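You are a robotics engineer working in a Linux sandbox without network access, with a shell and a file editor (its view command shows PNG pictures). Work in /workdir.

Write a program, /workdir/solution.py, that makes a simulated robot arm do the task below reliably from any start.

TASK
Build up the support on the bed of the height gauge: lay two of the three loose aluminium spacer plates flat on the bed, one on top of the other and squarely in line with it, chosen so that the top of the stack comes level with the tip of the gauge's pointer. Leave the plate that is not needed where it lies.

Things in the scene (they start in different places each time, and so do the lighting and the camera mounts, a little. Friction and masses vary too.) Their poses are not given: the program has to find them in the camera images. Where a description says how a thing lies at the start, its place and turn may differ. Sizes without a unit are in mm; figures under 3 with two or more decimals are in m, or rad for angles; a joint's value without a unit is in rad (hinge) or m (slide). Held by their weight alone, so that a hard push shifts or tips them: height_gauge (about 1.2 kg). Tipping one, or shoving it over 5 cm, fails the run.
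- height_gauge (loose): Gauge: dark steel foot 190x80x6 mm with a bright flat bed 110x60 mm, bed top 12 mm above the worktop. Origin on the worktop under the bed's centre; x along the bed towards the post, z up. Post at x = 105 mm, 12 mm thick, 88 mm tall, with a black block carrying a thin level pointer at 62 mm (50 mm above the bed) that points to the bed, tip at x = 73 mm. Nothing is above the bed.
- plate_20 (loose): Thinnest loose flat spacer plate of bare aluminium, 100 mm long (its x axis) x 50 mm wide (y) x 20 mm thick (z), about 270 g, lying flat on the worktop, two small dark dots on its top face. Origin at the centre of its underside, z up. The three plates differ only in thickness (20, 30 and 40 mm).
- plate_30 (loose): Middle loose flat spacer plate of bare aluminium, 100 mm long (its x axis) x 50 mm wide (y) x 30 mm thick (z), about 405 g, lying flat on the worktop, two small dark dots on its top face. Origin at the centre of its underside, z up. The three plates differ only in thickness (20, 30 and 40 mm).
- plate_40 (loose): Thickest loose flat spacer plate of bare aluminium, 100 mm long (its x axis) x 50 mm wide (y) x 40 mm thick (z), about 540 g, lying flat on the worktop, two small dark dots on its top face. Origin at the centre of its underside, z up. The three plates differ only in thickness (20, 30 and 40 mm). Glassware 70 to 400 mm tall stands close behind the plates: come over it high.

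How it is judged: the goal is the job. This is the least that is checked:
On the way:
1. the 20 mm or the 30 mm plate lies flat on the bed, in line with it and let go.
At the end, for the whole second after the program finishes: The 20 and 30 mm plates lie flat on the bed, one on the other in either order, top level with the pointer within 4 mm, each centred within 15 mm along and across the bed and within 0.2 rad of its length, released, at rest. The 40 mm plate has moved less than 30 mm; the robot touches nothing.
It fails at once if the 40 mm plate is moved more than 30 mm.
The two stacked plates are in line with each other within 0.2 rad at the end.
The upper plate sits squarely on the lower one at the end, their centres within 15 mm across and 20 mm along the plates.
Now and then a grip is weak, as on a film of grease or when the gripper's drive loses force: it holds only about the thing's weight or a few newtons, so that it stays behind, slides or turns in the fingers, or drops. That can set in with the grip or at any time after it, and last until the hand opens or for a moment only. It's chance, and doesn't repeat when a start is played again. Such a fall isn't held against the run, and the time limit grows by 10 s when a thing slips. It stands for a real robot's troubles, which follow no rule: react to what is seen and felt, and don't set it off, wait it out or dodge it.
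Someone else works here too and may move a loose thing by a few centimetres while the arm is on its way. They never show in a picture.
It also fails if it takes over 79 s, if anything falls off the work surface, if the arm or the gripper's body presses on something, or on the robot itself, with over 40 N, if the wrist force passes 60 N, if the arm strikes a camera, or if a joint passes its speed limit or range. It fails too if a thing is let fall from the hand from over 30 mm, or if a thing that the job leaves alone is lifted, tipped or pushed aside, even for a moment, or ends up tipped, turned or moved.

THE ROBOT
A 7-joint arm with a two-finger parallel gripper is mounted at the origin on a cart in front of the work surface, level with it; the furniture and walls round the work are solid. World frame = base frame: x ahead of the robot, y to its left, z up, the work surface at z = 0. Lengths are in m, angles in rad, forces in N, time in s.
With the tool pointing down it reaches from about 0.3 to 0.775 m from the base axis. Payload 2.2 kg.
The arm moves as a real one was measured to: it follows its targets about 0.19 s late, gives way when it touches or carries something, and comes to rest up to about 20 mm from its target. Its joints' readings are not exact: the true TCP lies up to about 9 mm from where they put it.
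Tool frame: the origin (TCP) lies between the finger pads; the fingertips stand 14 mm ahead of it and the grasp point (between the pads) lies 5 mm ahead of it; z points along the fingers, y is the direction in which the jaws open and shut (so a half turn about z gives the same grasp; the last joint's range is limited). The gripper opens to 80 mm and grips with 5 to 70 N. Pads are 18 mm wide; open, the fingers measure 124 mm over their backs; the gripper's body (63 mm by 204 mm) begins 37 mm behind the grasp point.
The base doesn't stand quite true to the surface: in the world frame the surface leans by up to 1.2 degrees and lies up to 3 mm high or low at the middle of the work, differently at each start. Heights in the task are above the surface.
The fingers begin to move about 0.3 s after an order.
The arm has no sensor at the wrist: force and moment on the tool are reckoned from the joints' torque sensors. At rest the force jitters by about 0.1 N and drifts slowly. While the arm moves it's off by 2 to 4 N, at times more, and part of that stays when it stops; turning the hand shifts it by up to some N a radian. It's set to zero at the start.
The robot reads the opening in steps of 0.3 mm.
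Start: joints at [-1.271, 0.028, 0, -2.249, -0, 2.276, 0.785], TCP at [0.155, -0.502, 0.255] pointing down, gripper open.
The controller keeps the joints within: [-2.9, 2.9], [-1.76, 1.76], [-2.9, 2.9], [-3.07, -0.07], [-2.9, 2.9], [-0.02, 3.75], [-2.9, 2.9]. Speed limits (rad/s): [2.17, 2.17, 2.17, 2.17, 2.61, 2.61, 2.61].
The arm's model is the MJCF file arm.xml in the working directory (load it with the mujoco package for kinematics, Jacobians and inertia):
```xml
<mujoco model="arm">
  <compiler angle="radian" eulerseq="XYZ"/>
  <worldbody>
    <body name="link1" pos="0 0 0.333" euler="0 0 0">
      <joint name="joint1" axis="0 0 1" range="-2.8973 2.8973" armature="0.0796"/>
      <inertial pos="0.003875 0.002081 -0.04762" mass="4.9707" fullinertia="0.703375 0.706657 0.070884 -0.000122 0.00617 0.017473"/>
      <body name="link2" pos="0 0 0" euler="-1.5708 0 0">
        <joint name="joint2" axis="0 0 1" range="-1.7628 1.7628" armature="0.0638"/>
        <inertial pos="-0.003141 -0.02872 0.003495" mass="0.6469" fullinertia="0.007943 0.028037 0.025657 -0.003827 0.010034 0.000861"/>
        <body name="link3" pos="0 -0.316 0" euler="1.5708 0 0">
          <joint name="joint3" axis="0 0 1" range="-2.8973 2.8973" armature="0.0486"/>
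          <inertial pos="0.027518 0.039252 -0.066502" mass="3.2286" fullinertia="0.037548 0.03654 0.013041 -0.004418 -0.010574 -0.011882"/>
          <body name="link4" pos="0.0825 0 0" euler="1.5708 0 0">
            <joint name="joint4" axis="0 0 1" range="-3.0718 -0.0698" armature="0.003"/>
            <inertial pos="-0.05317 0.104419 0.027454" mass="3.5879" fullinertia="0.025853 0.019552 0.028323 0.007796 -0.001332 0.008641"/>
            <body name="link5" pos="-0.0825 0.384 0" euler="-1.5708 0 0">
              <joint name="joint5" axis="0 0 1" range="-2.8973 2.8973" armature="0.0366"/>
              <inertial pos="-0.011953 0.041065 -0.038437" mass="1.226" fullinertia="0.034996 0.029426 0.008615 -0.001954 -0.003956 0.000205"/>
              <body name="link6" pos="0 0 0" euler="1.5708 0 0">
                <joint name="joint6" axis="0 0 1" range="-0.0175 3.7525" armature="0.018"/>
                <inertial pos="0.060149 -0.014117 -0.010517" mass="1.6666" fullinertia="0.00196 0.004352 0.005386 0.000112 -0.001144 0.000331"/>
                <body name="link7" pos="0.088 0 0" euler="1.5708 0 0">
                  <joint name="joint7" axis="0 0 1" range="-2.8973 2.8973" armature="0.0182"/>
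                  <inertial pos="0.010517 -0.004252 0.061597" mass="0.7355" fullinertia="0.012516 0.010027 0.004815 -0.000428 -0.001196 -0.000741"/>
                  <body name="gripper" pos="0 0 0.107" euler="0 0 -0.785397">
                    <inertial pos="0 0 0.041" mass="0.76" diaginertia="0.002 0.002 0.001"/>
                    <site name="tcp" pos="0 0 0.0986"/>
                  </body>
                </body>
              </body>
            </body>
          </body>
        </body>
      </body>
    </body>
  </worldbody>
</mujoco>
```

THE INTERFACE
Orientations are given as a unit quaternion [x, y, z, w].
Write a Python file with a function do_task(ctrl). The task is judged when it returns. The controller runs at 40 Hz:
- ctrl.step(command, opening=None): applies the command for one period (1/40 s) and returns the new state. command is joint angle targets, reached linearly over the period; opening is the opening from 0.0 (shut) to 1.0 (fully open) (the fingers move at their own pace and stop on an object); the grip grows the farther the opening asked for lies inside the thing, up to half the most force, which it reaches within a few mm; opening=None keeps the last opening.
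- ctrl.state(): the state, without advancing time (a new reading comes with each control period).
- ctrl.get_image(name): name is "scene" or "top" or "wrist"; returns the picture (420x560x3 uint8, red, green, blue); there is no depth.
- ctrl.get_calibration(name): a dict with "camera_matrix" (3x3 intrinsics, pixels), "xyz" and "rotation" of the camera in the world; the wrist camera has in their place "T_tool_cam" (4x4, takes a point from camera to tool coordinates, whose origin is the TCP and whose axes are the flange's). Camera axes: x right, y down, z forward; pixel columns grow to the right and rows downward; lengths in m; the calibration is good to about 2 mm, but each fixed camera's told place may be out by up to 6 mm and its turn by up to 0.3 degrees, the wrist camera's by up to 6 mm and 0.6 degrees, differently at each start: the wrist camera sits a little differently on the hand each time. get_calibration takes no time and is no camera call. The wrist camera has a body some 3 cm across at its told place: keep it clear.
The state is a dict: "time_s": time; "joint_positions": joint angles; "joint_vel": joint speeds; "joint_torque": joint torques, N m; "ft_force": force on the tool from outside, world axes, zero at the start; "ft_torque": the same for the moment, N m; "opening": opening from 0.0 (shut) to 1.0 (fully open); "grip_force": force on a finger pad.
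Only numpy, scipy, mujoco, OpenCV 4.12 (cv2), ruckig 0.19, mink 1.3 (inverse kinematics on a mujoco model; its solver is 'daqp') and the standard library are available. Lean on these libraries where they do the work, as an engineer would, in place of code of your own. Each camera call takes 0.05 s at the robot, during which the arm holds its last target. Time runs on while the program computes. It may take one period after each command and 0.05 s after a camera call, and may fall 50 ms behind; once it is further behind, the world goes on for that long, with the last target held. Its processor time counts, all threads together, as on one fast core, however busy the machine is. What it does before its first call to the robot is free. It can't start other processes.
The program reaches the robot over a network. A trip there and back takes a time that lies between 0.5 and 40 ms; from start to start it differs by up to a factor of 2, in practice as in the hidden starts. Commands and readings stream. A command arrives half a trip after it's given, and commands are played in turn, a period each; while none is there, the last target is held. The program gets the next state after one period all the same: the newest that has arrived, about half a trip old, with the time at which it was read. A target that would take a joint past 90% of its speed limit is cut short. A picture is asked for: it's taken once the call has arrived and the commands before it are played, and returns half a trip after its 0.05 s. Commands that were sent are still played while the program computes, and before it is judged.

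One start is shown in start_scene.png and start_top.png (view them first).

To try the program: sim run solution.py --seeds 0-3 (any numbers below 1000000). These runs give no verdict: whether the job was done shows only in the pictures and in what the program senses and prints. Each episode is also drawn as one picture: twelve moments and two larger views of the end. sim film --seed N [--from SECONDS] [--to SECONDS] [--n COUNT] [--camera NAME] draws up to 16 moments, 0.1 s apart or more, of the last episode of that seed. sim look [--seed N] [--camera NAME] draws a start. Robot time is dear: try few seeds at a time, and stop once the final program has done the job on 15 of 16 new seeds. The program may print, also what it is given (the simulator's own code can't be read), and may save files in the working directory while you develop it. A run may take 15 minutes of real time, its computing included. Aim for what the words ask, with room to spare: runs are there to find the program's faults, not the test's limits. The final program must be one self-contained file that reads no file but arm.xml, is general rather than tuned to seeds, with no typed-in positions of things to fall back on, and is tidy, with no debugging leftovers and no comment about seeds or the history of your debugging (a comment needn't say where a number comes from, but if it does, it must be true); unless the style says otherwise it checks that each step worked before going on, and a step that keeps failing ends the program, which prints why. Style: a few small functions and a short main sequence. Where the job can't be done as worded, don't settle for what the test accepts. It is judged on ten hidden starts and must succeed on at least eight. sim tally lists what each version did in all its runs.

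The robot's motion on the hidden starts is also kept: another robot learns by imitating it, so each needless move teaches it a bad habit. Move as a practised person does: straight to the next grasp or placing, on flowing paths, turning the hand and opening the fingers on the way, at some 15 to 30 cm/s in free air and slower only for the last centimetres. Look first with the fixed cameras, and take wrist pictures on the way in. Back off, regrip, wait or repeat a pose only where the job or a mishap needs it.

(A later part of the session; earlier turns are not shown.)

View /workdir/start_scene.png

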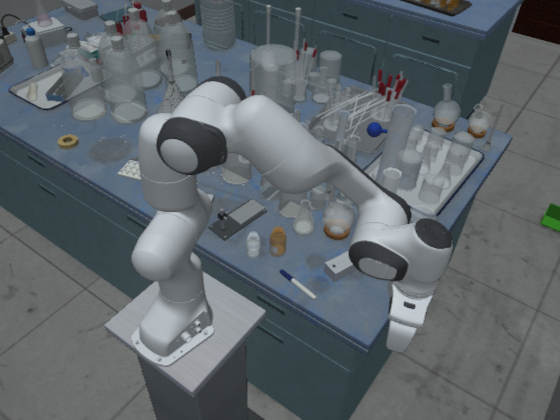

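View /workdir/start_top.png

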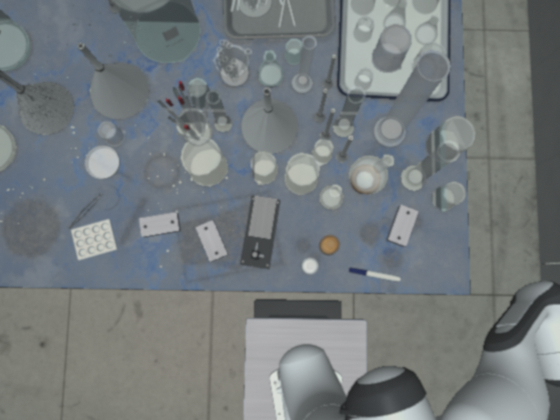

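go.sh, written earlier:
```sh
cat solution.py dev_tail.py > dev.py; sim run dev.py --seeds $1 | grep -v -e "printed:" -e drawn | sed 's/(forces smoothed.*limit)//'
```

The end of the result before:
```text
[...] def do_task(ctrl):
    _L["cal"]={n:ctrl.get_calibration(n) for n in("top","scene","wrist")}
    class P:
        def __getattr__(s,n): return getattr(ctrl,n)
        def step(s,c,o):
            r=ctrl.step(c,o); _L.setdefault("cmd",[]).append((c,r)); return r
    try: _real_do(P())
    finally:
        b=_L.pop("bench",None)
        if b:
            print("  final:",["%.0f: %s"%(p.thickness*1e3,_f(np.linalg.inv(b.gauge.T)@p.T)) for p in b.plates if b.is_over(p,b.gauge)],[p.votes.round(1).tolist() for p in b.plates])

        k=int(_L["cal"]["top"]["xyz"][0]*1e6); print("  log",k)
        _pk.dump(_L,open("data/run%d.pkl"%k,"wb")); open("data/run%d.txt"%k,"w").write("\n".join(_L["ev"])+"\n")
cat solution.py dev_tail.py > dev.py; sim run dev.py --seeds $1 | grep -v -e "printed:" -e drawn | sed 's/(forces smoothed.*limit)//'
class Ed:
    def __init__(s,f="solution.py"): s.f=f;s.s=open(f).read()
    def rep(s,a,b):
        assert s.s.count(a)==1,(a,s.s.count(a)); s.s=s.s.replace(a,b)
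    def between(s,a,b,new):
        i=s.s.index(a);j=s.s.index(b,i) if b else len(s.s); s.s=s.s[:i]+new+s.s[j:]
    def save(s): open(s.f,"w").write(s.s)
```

```bash
cd /workdir && bash go.sh 9,24-26; sim tally | tail -30
```

```text
seed 9: ran (25.12 s, 0.33 s of it while the program computed)
  peaks : {'wrist_N': 21.66, 'joint_speed': 0.79}; upsets: ['plate_20 was moved 22 mm at 15.9 s']
      0.1 grasp a t30 [ 0.    -0.02   0.     0.    -0.007] room -5 cpu 52
      0.7 grasp a t30 [ 0.    -0.02   0.     0.    -0.007] room -5 cpu 96
    4.7 s: the plate or the hand bumped into something on its way to the stack
    9.5 s: a plate does not lie squarely on the stack
      9.5 grasp a t30 [3.142 0.01  0.    0.    0.   ] room 13 cpu 24
      15.1 grasp b t30 [0. 0. 0. 0. 0.] room 35 cpu 28
      16.2 grasp b t30 [0. 0. 0. 0. 0.] room 37 cpu 48
      16.6 grasp b t20 [0. 0. 0. 0. 0.] room 26 cpu 44
    Done: both plates lie squarely on the bed.
      final: ['30: -4.4 3.2 25.9 y0.03', '20: -6.8 1.9 49.6 y0.02'] [[0.0, 14.9, 0.0], [2.1, 1.1, 0.0], [0.0, 0.0, 12.0]]
      log 259733
seed 24: ran (15.87 s, 0.14 s of it while the program computed)
  peaks : {'wrist_N': 18.59, 'joint_speed': 0.8}; upsets: ['plate_20 was moved 35 mm at 6.4 s']
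      0.1 grasp c t30 [3.142 0.    0.    0.    0.   ] room 10 cpu 48
      0.4 grasp c t30 [ 3.142  0.    -0.22   0.1   -0.007] room -9 cpu 80
      1.5 grasp c t30 [ 3.142 -0.02  -0.22   0.1   -0.007] room -8 cpu 52
      8.3 grasp b t20 [3.142 0.    0.    0.    0.   ] room 26 cpu 24
      9.1 grasp b t20 [3.142 0.    0.    0.    0.   ] room 19 cpu 28
    Done: both plates lie squarely on the bed.
      final: ['20: -6.6 -4.1 49.8 y3.14', '30: -5.6 -2.4 30.8 y-3.12'] [[0.0, 2.9, 17.6], [3.6, 0.0, 0.0], [2.2, 15.7, 0.0]]
      log 252418
seed 25: ran (15.92 s, 0.17 s of it while the program computed)
  peaks : {'wrist_N': 18.5, 'joint_speed': 0.81}
      0.1 grasp c t30 [ 3.142 -0.01  -0.22   0.1    0.   ] room 12 cpu 40
      0.9 grasp c t30 [ 3.142 -0.01  -0.22   0.1    0.   ] room 12 cpu 43
      1.2 grasp c t20 [ 3.142 -0.01  -0.22   0.1    0.   ] room 12 cpu 47
      7.8 grasp b t30 [3.142 0.    0.    0.1   0.   ] room 12 cpu 28
      8.5 grasp b t30 [3.142 0.    0.    0.    0.   ] room 18 cpu 24
    Done: both plates lie squarely on the bed.
      final: ['30: -6.2 -1.6 53.5 y-3.14', '20: -3.9 1.9 22.9 y-3.12'] [[0.0, 0.0, 15.5], [0.0, 4.0, 0.0], [11.1, 1.1, 0.0]]
      log 273014
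seed 26: ran (32.87 s, 0.79 s of it while the program computed)
  peaks : {'wrist_N': 16.5, 'joint_speed': 0.81}
      0.1 grasp a t30 [3.142 0.01  0.22  0.3   0.   ] room -2 cpu 88
      0.9 grasp a t30 [3.142 0.01  0.22  0.3   0.   ] room -2 cpu 56
      1.2 grasp c t30 [3.142 0.01  0.22  0.3   0.   ] room 41 cpu 61
      3.2 grasp c t30 [3.142 0.01  0.22  0.3   0.   ] room 41 cpu 89
      3.4 grasp c t20 [3.142 0.01  0.22  0.3   0.   ] room 42 cpu 52
    8.3 s: the plate or the hand bumped into something on its way to the stack
    12.0 s: the plate or the hand bumped into something on its way to the stack
    15.8 s: the plate or the hand bumped into something on its way to the stack
    19.6 s: the plate or the hand bumped into something on its way to the stack
    23.4 s: the plate or the hand bumped into something on its way to the stack
    27.2 s: the plate or the hand bumped into something on its way to the stack
    31.0 s: the plate or the hand bumped into something on its way to the stack
    Stopping: too many tries went wrong.
      final: ['20: -0.5 0.5 76.7 y3.14'] [[0.0, 1.6, 11.5], [0.0, 31.4, 0.0], [7.9, 0.0, 0.0]]
      log 252629
4 run
version 1, grab.py: 8 runs, on seeds 0-7; peak wrist force 0 N, highest fall 0 mm, largest shift of a thing to be left alone 0 mm
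version 2, survey.py: 2 runs, on seeds 2-3; peak wrist force 1 N, highest fall 0 mm, largest shift of a thing to be left alone 0 mm
version 3, grab.py: 16 runs, on seeds 8-23; peak wrist force 0 N, highest fall 0 mm, largest shift of a thing to be left alone 0 mm
version 4, probe.py: 2 runs, on seeds 2,15; peak wrist force 12 N, highest fall 0 mm, largest shift of a thing to be left alone 1 mm
version 5, dev.py: 2 runs, on seeds 2-3; peak wrist force 39 N, highest fall 0 mm, largest shift of a thing to be left alone 0 mm
version 6, dev.py: 2 runs, on seeds 2-3; peak wrist force 11 N, highest fall 0 mm, largest shift of a thing to be left alone 0 mm
version 7, dev.py: 4 runs, on seeds 9,12,15,19; peak wrist force 19 N, highest fall 0 mm, largest shift of a thing to be left alone 0 mm
version 8, dev.py: 4 runs, on seeds 9,12,15,19; peak wrist force 18 N, highest fall 0 mm, largest shift of a thing to be left alone 0 mm
version 9, dev.py: 1 runs, on seeds 9; peak wrist force 10 N, highest fall 0 mm, largest shift of a thing to be left alone 0 mm
version 10, dev.py: 4 runs, on seeds 9,24-26; peak wrist force 22 N, highest fall 0 mm, largest shift of a thing to be left alone 0 mm
The program as it stands hasn't run.
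```

```bash
cd /workdir && cat data/run252629.txt | head -70; python pl.py 252629 0 13; ls pics | tail
```

```bash
cd /workdir && cat data/run259733.txt | head -70; cat pl.py
```

```text
0.38 z251
0.73 z251
0.93 z240 | a 376.8 -203.7 41.2 y2.95 [0.  0.  3.9]
1.17 z221 | a 377.8 -200.9 39.0 y2.95 [0.  0.  7.5]
1.54 z212 | a 372.5 -198.8 45.3 y2.96 [ 0.   1.6 11.5]
1.93 z212 | a 372.0 -199.1 44.8 y2.95 [ 0.   1.6 11.5]
2.27 z212 | a 372.2 -195.8 52.5 y2.94 [ 0.   1.6 11.5]
2.55 z212
2.76 z212
2.98 z201
3.18 z187 | c 363.7 241.3 22.7 y1.88 [4. 0. 0.]
3.42 z170 | c 362.9 240.7 25.4 y1.88 [7.9 0.  0. ]
3.79 z139 | c 360.3 242.1 23.0 y1.87 [7.9 0.  0. ]
4.15 z75 | c 358.0 239.3 18.4 y1.87 [7.9 0.  0. ]
== descend_on_plate done 4.70 [ 0.3613  0.2287  0.0277 -0.9639  0.2098  0.066 ] [ 0.3611  0.231   0.0311 -0.9627  0.2105  0.0704] [-0.   2.5  0.6] 0.9999503105590062 0.0
== pick done 5.30 [ 0.3613  0.2287  0.0235 -0.9639  0.21    0.066 ] [ 0.3613  0.2285  0.0236 -0.9635  0.2092  0.0673] [-0.2  1.   2.5] 0.6858633540372671 30.84639254505646
5.38 z23 | held -9.6 -1.5 3.4 y0.29 True p-0.220
5.75 z71 | held -9.7 -1.5 3.0 y0.29 True p-0.220
6.13 z140 | held -9.7 -1.4 3.0 y0.29 True p-0.220
6.51 z160 | b 375.4 390.1 31.9 y1.87 [0. 0. 0.] | held -10.0 1.7 6.5 y-0.00 True p-0.210
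6.88 z164 | held -9.2 1.6 4.6 y-0.00 True p-0.210
7.27 z164 | G 583.3 407.2 13.4 y-3.06 | held -9.1 1.6 4.5 y0.00 True p-0.210
7.64 z140 | G 582.2 407.9 11.1 y-3.06 | held -9.2 1.6 4.7 y-0.00 True p-0.210
8.03 z100 | G 581.5 408.4 11.0 y-3.06 | held -9.5 1.7 5.3 y-0.00 True p-0.210
9.18 z168 | G 582.1 408.3 12.8 y-3.06 | held -9.2 1.6 4.7 y-0.00 True p-0.210
9.55 z163 | G 581.8 407.4 12.6 y-3.05 | held -9.2 1.6 4.6 y-0.00 True p-0.210
9.93 z163 | G 583.7 405.6 12.7 y-3.04 | b 371.9 379.5 26.3 y1.88 [0. 0. 0.] | held -9.1 1.5 4.5 y-0.00 True p-0.210
10.28 z163 | G 586.0 404.8 12.7 y-3.05 | b 375.7 381.1 27.4 y1.86 [0.  3.9 0. ] | held -8.8 1.5 3.9 y-0.00 True p-0.210
10.66 z162 | b 383.8 382.1 34.0 y1.87 [0.  3.9 0. ] | held -9.0 1.4 4.4 y0.00 True p-0.211
11.04 z162 | G 589.9 407.2 14.2 y-3.05 | held -9.1 1.5 4.7 y-0.00 True p-0.210
11.42 z155 | G 590.9 409.3 13.3 y-3.04 | held -9.0 1.6 4.6 y-0.00 True p-0.210
11.80 z111 | G 590.5 410.8 11.8 y-3.05 | held -8.9 1.5 4.5 y-0.00 True p-0.210
12.68 z168 | G 591.0 411.2 14.2 y-3.06 | held -9.0 1.5 4.6 y-0.00 True p-0.210
13.05 z163 | G 591.8 411.2 13.6 y-3.07 | held -8.9 1.5 4.4 y0.00 True p-0.211
13.43 z163 | G 590.7 408.1 13.1 y-3.09 | held -9.1 1.6 4.7 y-0.00 True p-0.210
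13.78 z163 | G 589.3 406.3 13.1 y-3.08 | held -9.1 1.4 4.7 y0.00 True p-0.210
14.16 z163 | G 586.8 405.3 12.2 y-3.08 | b 378.5 385.1 28.9 y1.84 [0.  3.9 0. ] | held -8.9 1.5 4.2 y-0.00 True p-0.210
14.54 z162 | G 584.3 405.5 12.2 y-3.09 | b 369.3 388.8 24.3 y1.83 [0.  7.9 0. ] | held -9.1 1.5 4.4 y0.00 True p-0.210
14.92 z158 | G 582.7 407.1 12.1 y-3.08 | held -9.1 1.5 4.5 y0.00 True p-0.211
15.30 z107 | G 581.8 408.6 11.1 y-3.07 | held -9.2 1.6 4.7 y0.00 True p-0.211
15.68 z74 | G 581.3 408.4 12.1 y-3.06 | held -9.2 1.6 4.7 y0.00 True p-0.210
16.65 z168 | G 582.1 408.4 13.1 y-3.06 | held -9.2 1.6 4.7 y-0.00 True p-0.210
17.01 z163 | G 581.1 407.6 12.4 y-3.04 | held -9.3 1.6 4.9 y-0.00 True p-0.210
17.36 z163 | G 583.5 405.7 12.7 y-3.05 | held -9.1 1.5 4.4 y0.00 True p-0.211
17.71 z163 | G 585.6 404.9 12.9 y-3.06 | b 375.3 381.2 27.7 y1.86 [ 0.  11.8  0. ] | held -8.9 1.7 4.2 y-0.01 True p-0.214
18.09 z162 | b 384.4 382.8 34.7 y1.87 [ 0.  15.8  0. ] | held -9.0 1.7 4.5 y-0.01 True p-0.214
18.44 z163 | G 589.6 406.5 13.8 y-3.05 | held -9.0 1.6 4.7 y-0.01 True p-0.214
18.79 z163 | G 590.9 408.8 13.3 y-3.04 | held -9.1 1.6 4.9 y-0.01 True p-0.214
19.15 z124 | G 590.6 410.7 11.8 y-3.05 | held -8.8 1.7 4.3 y-0.00 True p-0.214
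19.50 z93 | G 589.9 411.0 12.1 y-3.05 | held -8.9 1.7 4.6 y-0.01 True p-0.213
20.36 z168 | G 590.9 411.2 14.2 y-3.06 | held -8.9 1.7 4.5 y-0.01 True p-0.214
20.71 z163 | G 591.8 411.4 13.6 y-3.07 | held -8.9 1.7 4.5 y-0.00 True p-0.214
21.08 z163 | G 590.7 408.4 13.1 y-3.08 | held -8.9 1.6 4.6 y-0.00 True p-0.214
21.47 z163 | G 589.3 406.3 13.1 y-3.08 | held -9.0 1.7 4.7 y-0.01 True p-0.214
21.82 z163 | b 378.7 385.2 29.1 y1.84 [ 0.  15.8  0. ] | held -8.8 1.6 4.1 y-0.00 True p-0.214
22.17 z162 | G 584.7 405.5 12.1 y-3.09 | b 373.5 389.3 27.1 y1.82 [ 0.  19.8  0. ] | held -9.0 1.7 4.4 y-0.01 True p-0.213
22.52 z162 | G 582.9 406.8 12.1 y-3.08 | held -8.8 1.7 4.0 y-0.00 True p-0.214
22.88 z116 | G 581.9 408.0 10.9 y-3.07 | held -9.2 1.8 5.0 y-0.01 True p-0.213
23.23 z84 | G 581.4 408.4 11.0 y-3.06 | held -9.2 1.8 5.0 y-0.00 True p-0.214
24.26 z168 | G 582.0 408.3 12.9 y-3.06 | held -9.1 1.7 4.7 y-0.00 True p-0.214
24.61 z163 | G 581.3 407.5 12.4 y-3.05 | held -9.1 1.8 4.7 y-0.00 True p-0.214
24.97 z163 | G 583.5 405.6 12.7 y-3.05 | held -9.0 1.7 4.5 y-0.00 True p-0.214
25.32 z163 | G 585.6 404.7 12.9 y-3.05 | b 375.3 378.8 27.2 y1.86 [ 0.  23.7  0. ] | held -9.1 1.7 4.6 y-0.01 True p-0.213
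25.67 z163 | G 587.9 405.2 13.2 y-3.05 | b 376.1 376.8 24.9 y1.86 [ 0.  27.5  0. ] | held -9.0 1.7 4.5 y-0.01 True p-0.214
26.02 z163 | G 589.6 406.5 13.9 y-3.05 | held -9.0 1.7 4.7 y-0.01 True p-0.213
26.38 z163 | G 590.8 408.6 13.4 y-3.04 | held -8.9 1.7 4.6 y-0.01 True p-0.214
26.73 z124 | G 590.5 410.7 10.3 y-3.04 | held -8.8 1.7 4.3 y-0.01 True p-0.214
27.08 z93 | G 589.8 411.1 12.1 y-3.05 | held -8.9 1.6 4.5 y-0.00 True p-0.214
27.93 z168 | G 590.9 411.2 14.1 y-3.06 | held -8.9 1.7 4.5 y-0.01 True p-0.213
28.29 z163 | G 592.4 411.8 13.6 y-3.08 | held -8.9 1.7 4.6 y-0.01 True p-0.214
film_40_15.png
film_40_19.png
film_40_9.png
film_41_9.png
film_45_24.png
film_45_25.png
film_45_26.png
film_45_9.png
part_0_9.png
part_1_9.png
```

```text
0.37 z251
0.74 z247 | a 444.0 -261.3 30.2 y0.90 [0.  3.7 0. ]
0.95 z234 | a 444.7 -259.5 29.0 y0.90 [0.  7.4 0. ]
1.31 z205 | a 443.4 -256.0 29.7 y0.91 [ 0.  11.1  0. ]
1.66 z186 | a 443.8 -259.3 32.7 y0.90 [ 0.  14.9  0. ]
2.03 z166 | a 444.8 -259.7 33.8 y0.90 [ 0.  14.9  0. ]
2.41 z154 | a 446.2 -259.0 35.3 y0.90 [ 0.  14.9  0. ]
2.79 z109 | a 446.6 -257.6 35.7 y0.90 [ 0.  14.9  0. ]
3.17 z75 | a 446.1 -256.9 35.9 y0.90 [ 0.  14.9  0. ]
== descend_on_plate done 3.77 [ 0.4282 -0.2682  0.0336  0.8992  0.      0.    ] [ 4.246e-01 -2.693e-01  3.600e-02  8.927e-01  7.000e-04  1.400e-03] [-9.2  1.4  1.4] 0.9999503105590062 0.0
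== pick done 4.42 [ 0.4282 -0.2682  0.0289  0.8992  0.      0.    ] [ 4.244e-01 -2.692e-01  2.970e-02  8.927e-01  7.000e-04  1.300e-03] [-12.7   2.4   2.3] 0.6217639751552795 33.227034937362525
4.49 z29 | held 24.3 3.9 -6.0 y0.04 True p-0.000
5.75 z168 | held 24.4 3.9 -5.6 y0.03 True p0.000
6.12 z168 | held 24.4 3.9 -5.5 y0.03 True p0.000
6.50 z168 | held 24.3 3.9 -5.5 y0.03 True p0.000
6.88 z168 | G 437.8 126.1 16.8 y-3.00 | held 24.3 3.9 -5.5 y0.04 True p0.000
7.26 z166 | G 435.9 126.7 14.6 y-3.01 | held 24.3 4.0 -5.6 y0.04 True p0.000
7.63 z136 | held 24.3 3.9 -5.6 y0.04 True p0.000
== descend_on_stack done 8.56 [ 4.116e-01  1.268e-01  3.800e-02  1.621e-01 -8.000e-04  2.000e-04] [ 4.116e-01  1.268e-01  3.800e-02  1.621e-01 -8.000e-04  2.000e-04] [-20.2  -1.5  57.8] 0.6217639751552795 34.834638833999634
9.52 z106 | G 431.7 126.6 17.7 y-3.02 | a 440.3 127.8 48.3 y0.13 [ 0.  14.9  0. ]
== rise done 9.52 [ 4.116e-01  1.268e-01  1.057e-01  1.621e-01 -8.000e-04  2.000e-04] [ 4.122e-01  1.271e-01  1.031e-01  1.621e-01 -1.000e-04  4.000e-04] [-2.   2.8 -1.9] 0.8973913043478261 0.0
== rise done 9.52 [ 4.116e-01  1.268e-01  1.057e-01  1.621e-01 -8.000e-04  2.000e-04] [ 4.122e-01  1.271e-01  1.031e-01  1.621e-01 -1.000e-04  4.000e-04] [-2.   2.8 -1.9] 0.8973913043478261 0.0
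10.07 z153 | G 434.6 127.5 14.4 y-3.01 | a 442.8 127.9 44.2 y0.13 [ 0.  14.9  0. ]
10.44 z154 | G 436.2 128.9 15.2 y-3.02 | a 444.0 129.4 45.0 y0.13 [ 0.  14.9  0. ]
10.82 z154 | G 436.6 130.9 16.4 y-3.02 | a 444.6 131.0 44.4 y0.13 [ 0.  14.9  0. ]
11.20 z154 | G 435.6 132.6 16.9 y-3.02 | a 444.1 132.7 44.2 y0.13 [ 0.  14.9  0. ]
11.55 z154 | G 434.2 133.2 15.4 y-3.02 | a 442.6 133.8 44.5 y0.13 [ 0.  14.9  0. ]
11.93 z127 | G 432.5 133.4 14.5 y-3.01 | a 441.1 134.1 43.5 y0.13 [ 0.  14.9  0. ]
== descend_on_plate done 12.65 [ 0.4312  0.1327  0.0412  3.2746 -0.      0.    ] [ 4.3150e-01  1.3300e-01  4.3900e-02  3.2744e+00 -4.0000e-04 -1.0000e-04] [-4.8 -2.9  0.6] 0.9005962732919254 0.0
== pick done 13.22 [ 0.4312  0.1327  0.0366  3.275  -0.      0.    ] [ 4.3120e-01  1.3240e-01  3.6900e-02  3.2738e+00 -8.0000e-04  4.0000e-04] [-4.9 -4.1  0.3] 0.6185590062111801 35.13309895992279
13.31 z37 | G 430.9 133.0 14.3 y-3.02 | held -8.2 3.0 -8.1 y0.00 True p-0.000
== descend_on_stack done 14.11 [ 4.2170e-01  1.2900e-01  3.6700e-02  3.2731e+00  3.5000e-03 -2.0000e-04] [ 4.2170e-01  1.2900e-01  3.6700e-02  3.2731e+00  3.5000e-03 -2.0000e-04] [-5.3 -2.4  1.3] 0.6185590062111801 34.99711811542511
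15.06 z104 | G 431.4 133.0 15.7 y-3.02 | a 431.2 133.0 47.2 y-3.01 [ 0.  14.9  0. ]
== rise done 15.06 [ 4.2170e-01  1.2900e-01  1.0440e-01  3.2731e+00  3.5000e-03 -2.0000e-04] [ 4.2200e-01  1.2890e-01  9.9400e-02  3.2724e+00  4.2000e-03 -4.0000e-04] [-4.9 -1.3 -1.8] 0.8941863354037266 0.0
15.36 z147 | G 431.3 134.1 15.9 y-3.02 | a 431.2 134.4 46.0 y-3.01 [ 0.  14.9  0. ]
15.57 z153 | G 429.5 136.8 18.6 y-3.03 | a 430.6 136.9 44.9 y-3.02 [ 0.  14.9  0. ]
15.79 z154 | G 428.9 136.9 18.3 y-3.02 | a 430.4 134.8 44.0 y-3.01 [ 0.  14.9  0. ] | b 335.0 407.2 22.9 y1.35 [0. 0. 0.]
15.99 z154 | G 427.8 138.5 18.4 y-3.02 | a 429.5 135.3 44.1 y-3.01 [ 0.  14.9  0. ] | b 334.3 409.2 21.1 y1.35 [2.1 1.1 0. ]
16.20 z154 | a 428.3 137.1 43.7 y-3.01 [ 0.  14.9  0. ] | b 314.0 398.7 23.4 y1.35 [2.1 1.1 0. ]
16.42 z154 | b 313.6 396.7 23.1 y1.35 [2.1 1.1 0. ]
16.62 z154 | b 313.0 396.9 22.7 y1.35 [2.1 1.1 0. ] | c 472.4 424.5 41.7 y0.29 [0. 0. 4.]
16.99 z154 | b 313.1 396.4 22.6 y1.34 [2.1 1.1 0. ] | c 472.5 422.7 41.6 y0.28 [0. 0. 4.]
17.38 z154 | b 314.8 396.2 22.2 y1.34 [2.1 1.1 0. ]
17.73 z154 | b 316.0 395.1 21.9 y1.34 [2.1 1.1 0. ]
18.10 z140 | b 316.6 393.2 21.2 y1.34 [2.1 1.1 0. ] | c 476.0 419.4 41.7 y0.28 [0. 0. 8.]
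18.48 z75 | b 315.5 391.4 21.5 y1.35 [2.1 1.1 0. ]
== descend_on_plate done 18.93 [ 0.3156  0.3915  0.0261  1.3495  0.     -0.    ] [ 3.1600e-01  3.9190e-01  2.8600e-02  1.3435e+00 -1.2000e-03 -4.0000e-04] [-6.   2.8  0.7] 0.9005962732919254 0.0
== pick done 19.51 [ 0.3155  0.3914  0.0216  1.3492  0.     -0.    ] [3.1540e-01 3.9110e-01 2.1700e-02 1.3482e+00 1.0000e-03 7.0000e-04] [-4.5  2.9 -0.3] 0.6185590062111801 35.19553184509277
19.58 z22 | held -1.1 3.0 -1.6 y0.00 True p-0.000
19.96 z69 | held -1.1 3.0 -1.6 y0.00 True p0.000
20.34 z138 | c 474.5 419.1 47.7 y0.29 [0. 0. 8.] | held -1.1 3.0 -1.6 y0.00 True p0.000
20.69 z157 | c 476.8 421.1 42.7 y0.30 [ 0.  0. 12.] | held -1.1 3.0 -1.6 y0.00 True p0.000
21.04 z158 | held -1.0 3.0 -1.6 y0.00 True p0.000
21.40 z158 | a 436.3 130.4 41.7 y-2.99 [ 0.  14.9  0. ] | held -1.0 3.1 -1.6 y-0.00 True p0.000
21.75 z144 | G 432.4 133.1 16.0 y-3.02 | held -1.0 3.0 -1.6 y0.00 True p0.000
22.10 z95 | held -0.9 3.1 -1.6 y-0.00 True p0.000
== descend_on_stack done 22.60 [ 4.3450e-01  1.2790e-01  6.3400e-02  3.2801e+00  3.0000e-04 -0.0000e+00] [ 4.3450e-01  1.2790e-01  6.3400e-02  3.2801e+00  3.0000e-04 -0.0000e+00] [-16.5  -5.6  39.2] 0.6185590062111801 35.04991114139557
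23.55 z127 | G 431.6 133.1 15.8 y-3.02 | b 438.5 132.0 65.4 y-3.00 [2.1 1.1 0. ]
== rise done 23.55 [ 4.3450e-01  1.2790e-01  1.2740e-01  3.2801e+00  3.0000e-04 -0.0000e+00] [ 4.3520e-01  1.2800e-01  1.2460e-01  3.2809e+00 -2.0000e-03  8.0000e-04] [-4.1 -2.5 -1.3] 0.8941863354037266 0.0
import sys,pickle,numpy as np,cv2
from v2 import fk
import solution as S
L=pickle.load(open("data/run%s.pkl"%sys.argv[1],"rb"))
t0,t1=(float(sys.argv[2]),float(sys.argv[3])) if len(sys.argv)>2 else (0,99)
st=[s for s in L["steps"] if t0<=s[0]<=t1]
t=np.array([s[0] for s in st]);ref=np.array([s[1] for s in st]);me=np.array([S.hand_pose(fk(s[3]['joint_positions'])) for s in st])
F=np.array([s[3]['ft_force'] for s in st])
def panel(ys,name,cols,W=1800,H=230):
    im=np.full((H,W,3),255,np.uint8);lo,hi=np.min(ys),np.max(ys)+1e-9
    X=lambda t_:(60+(t_-t[0])/(t[-1]-t[0])*(W-70));Y=lambda y:H-15-(y-lo)/(hi-lo)*(H-30)
    for k in range(int(t[0])+1,int(t[-1])+1): cv2.line(im,(int(X(k)),0),(int(X(k)),H),(220,220,220));cv2.putText(im,str(k),(int(X(k)),H-2),0,.4,(0,0,0))
    for y in list(np.linspace(lo,hi,5))+[0]: cv2.line(im,(60,int(Y(y))),(W,int(Y(y))),(220,220,220) if y else (150,150,150));cv2.putText(im,"%.1f"%y,(0,int(Y(y))+4),0,.4,(0,0,0))
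    for y,c in zip(ys,cols): cv2.polylines(im,[(np.c_[X(t),Y(y)]*16).astype(np.int32)],False,c,1,cv2.LINE_AA,4)
    cv2.putText(im,name,(70,15),0,.5,(0,0,0));return im
C=[(0,0,255),(0,160,0),(255,0,0),(0,0,0),(200,0,200),(0,180,180),(120,120,120)]
v=np.gradient(me[:,:3],t,axis=0)
cv2.imwrite("a.png",np.vstack([panel([*(me[:,:3].T*1e3),*(ref[:,:3].T*1e3)],"xyz",C[:3]+[(170,170,170)]*3,H=330),panel(np.c_[(me-ref)[:,:3]*1e3,(me-ref)[:,3:]*100].T,"err xyz mm, yaw pitch crad",C),panel([*(v.T*100),np.linalg.norm(v,axis=1)*100],"vel cm/s",C),panel(np.array([s[3]['joint_vel'] for s in st]).T,"qd",C),panel(F.T,"force",C),panel([[s[3]['opening']*80 for s in st],[s[4]*80 for s in st],[s[3]['grip_force'] for s in st]],"open, cmd, grip",C)]))
P=[p for p in L["pics"] if t0<=p[0]<=t1][:24];o=[]
for p in P:
    im=cv2.resize(p[2],None,fx=.75,fy=.75,interpolation=cv2.INTER_AREA)[...,::-1].copy();cv2.putText(im,"%.2f"%p[0],(5,20),0,.7,(0,255,255),2);o.append(im)
o+=[o[0]*0]*(-len(o)%4)
cv2.imwrite("b.png",np.vstack([np.hstack(o[i:i+4]) for i in range(0,len(o),4)]))
```

View /workdir/a.png

View /workdir/pics/film_45_26.png

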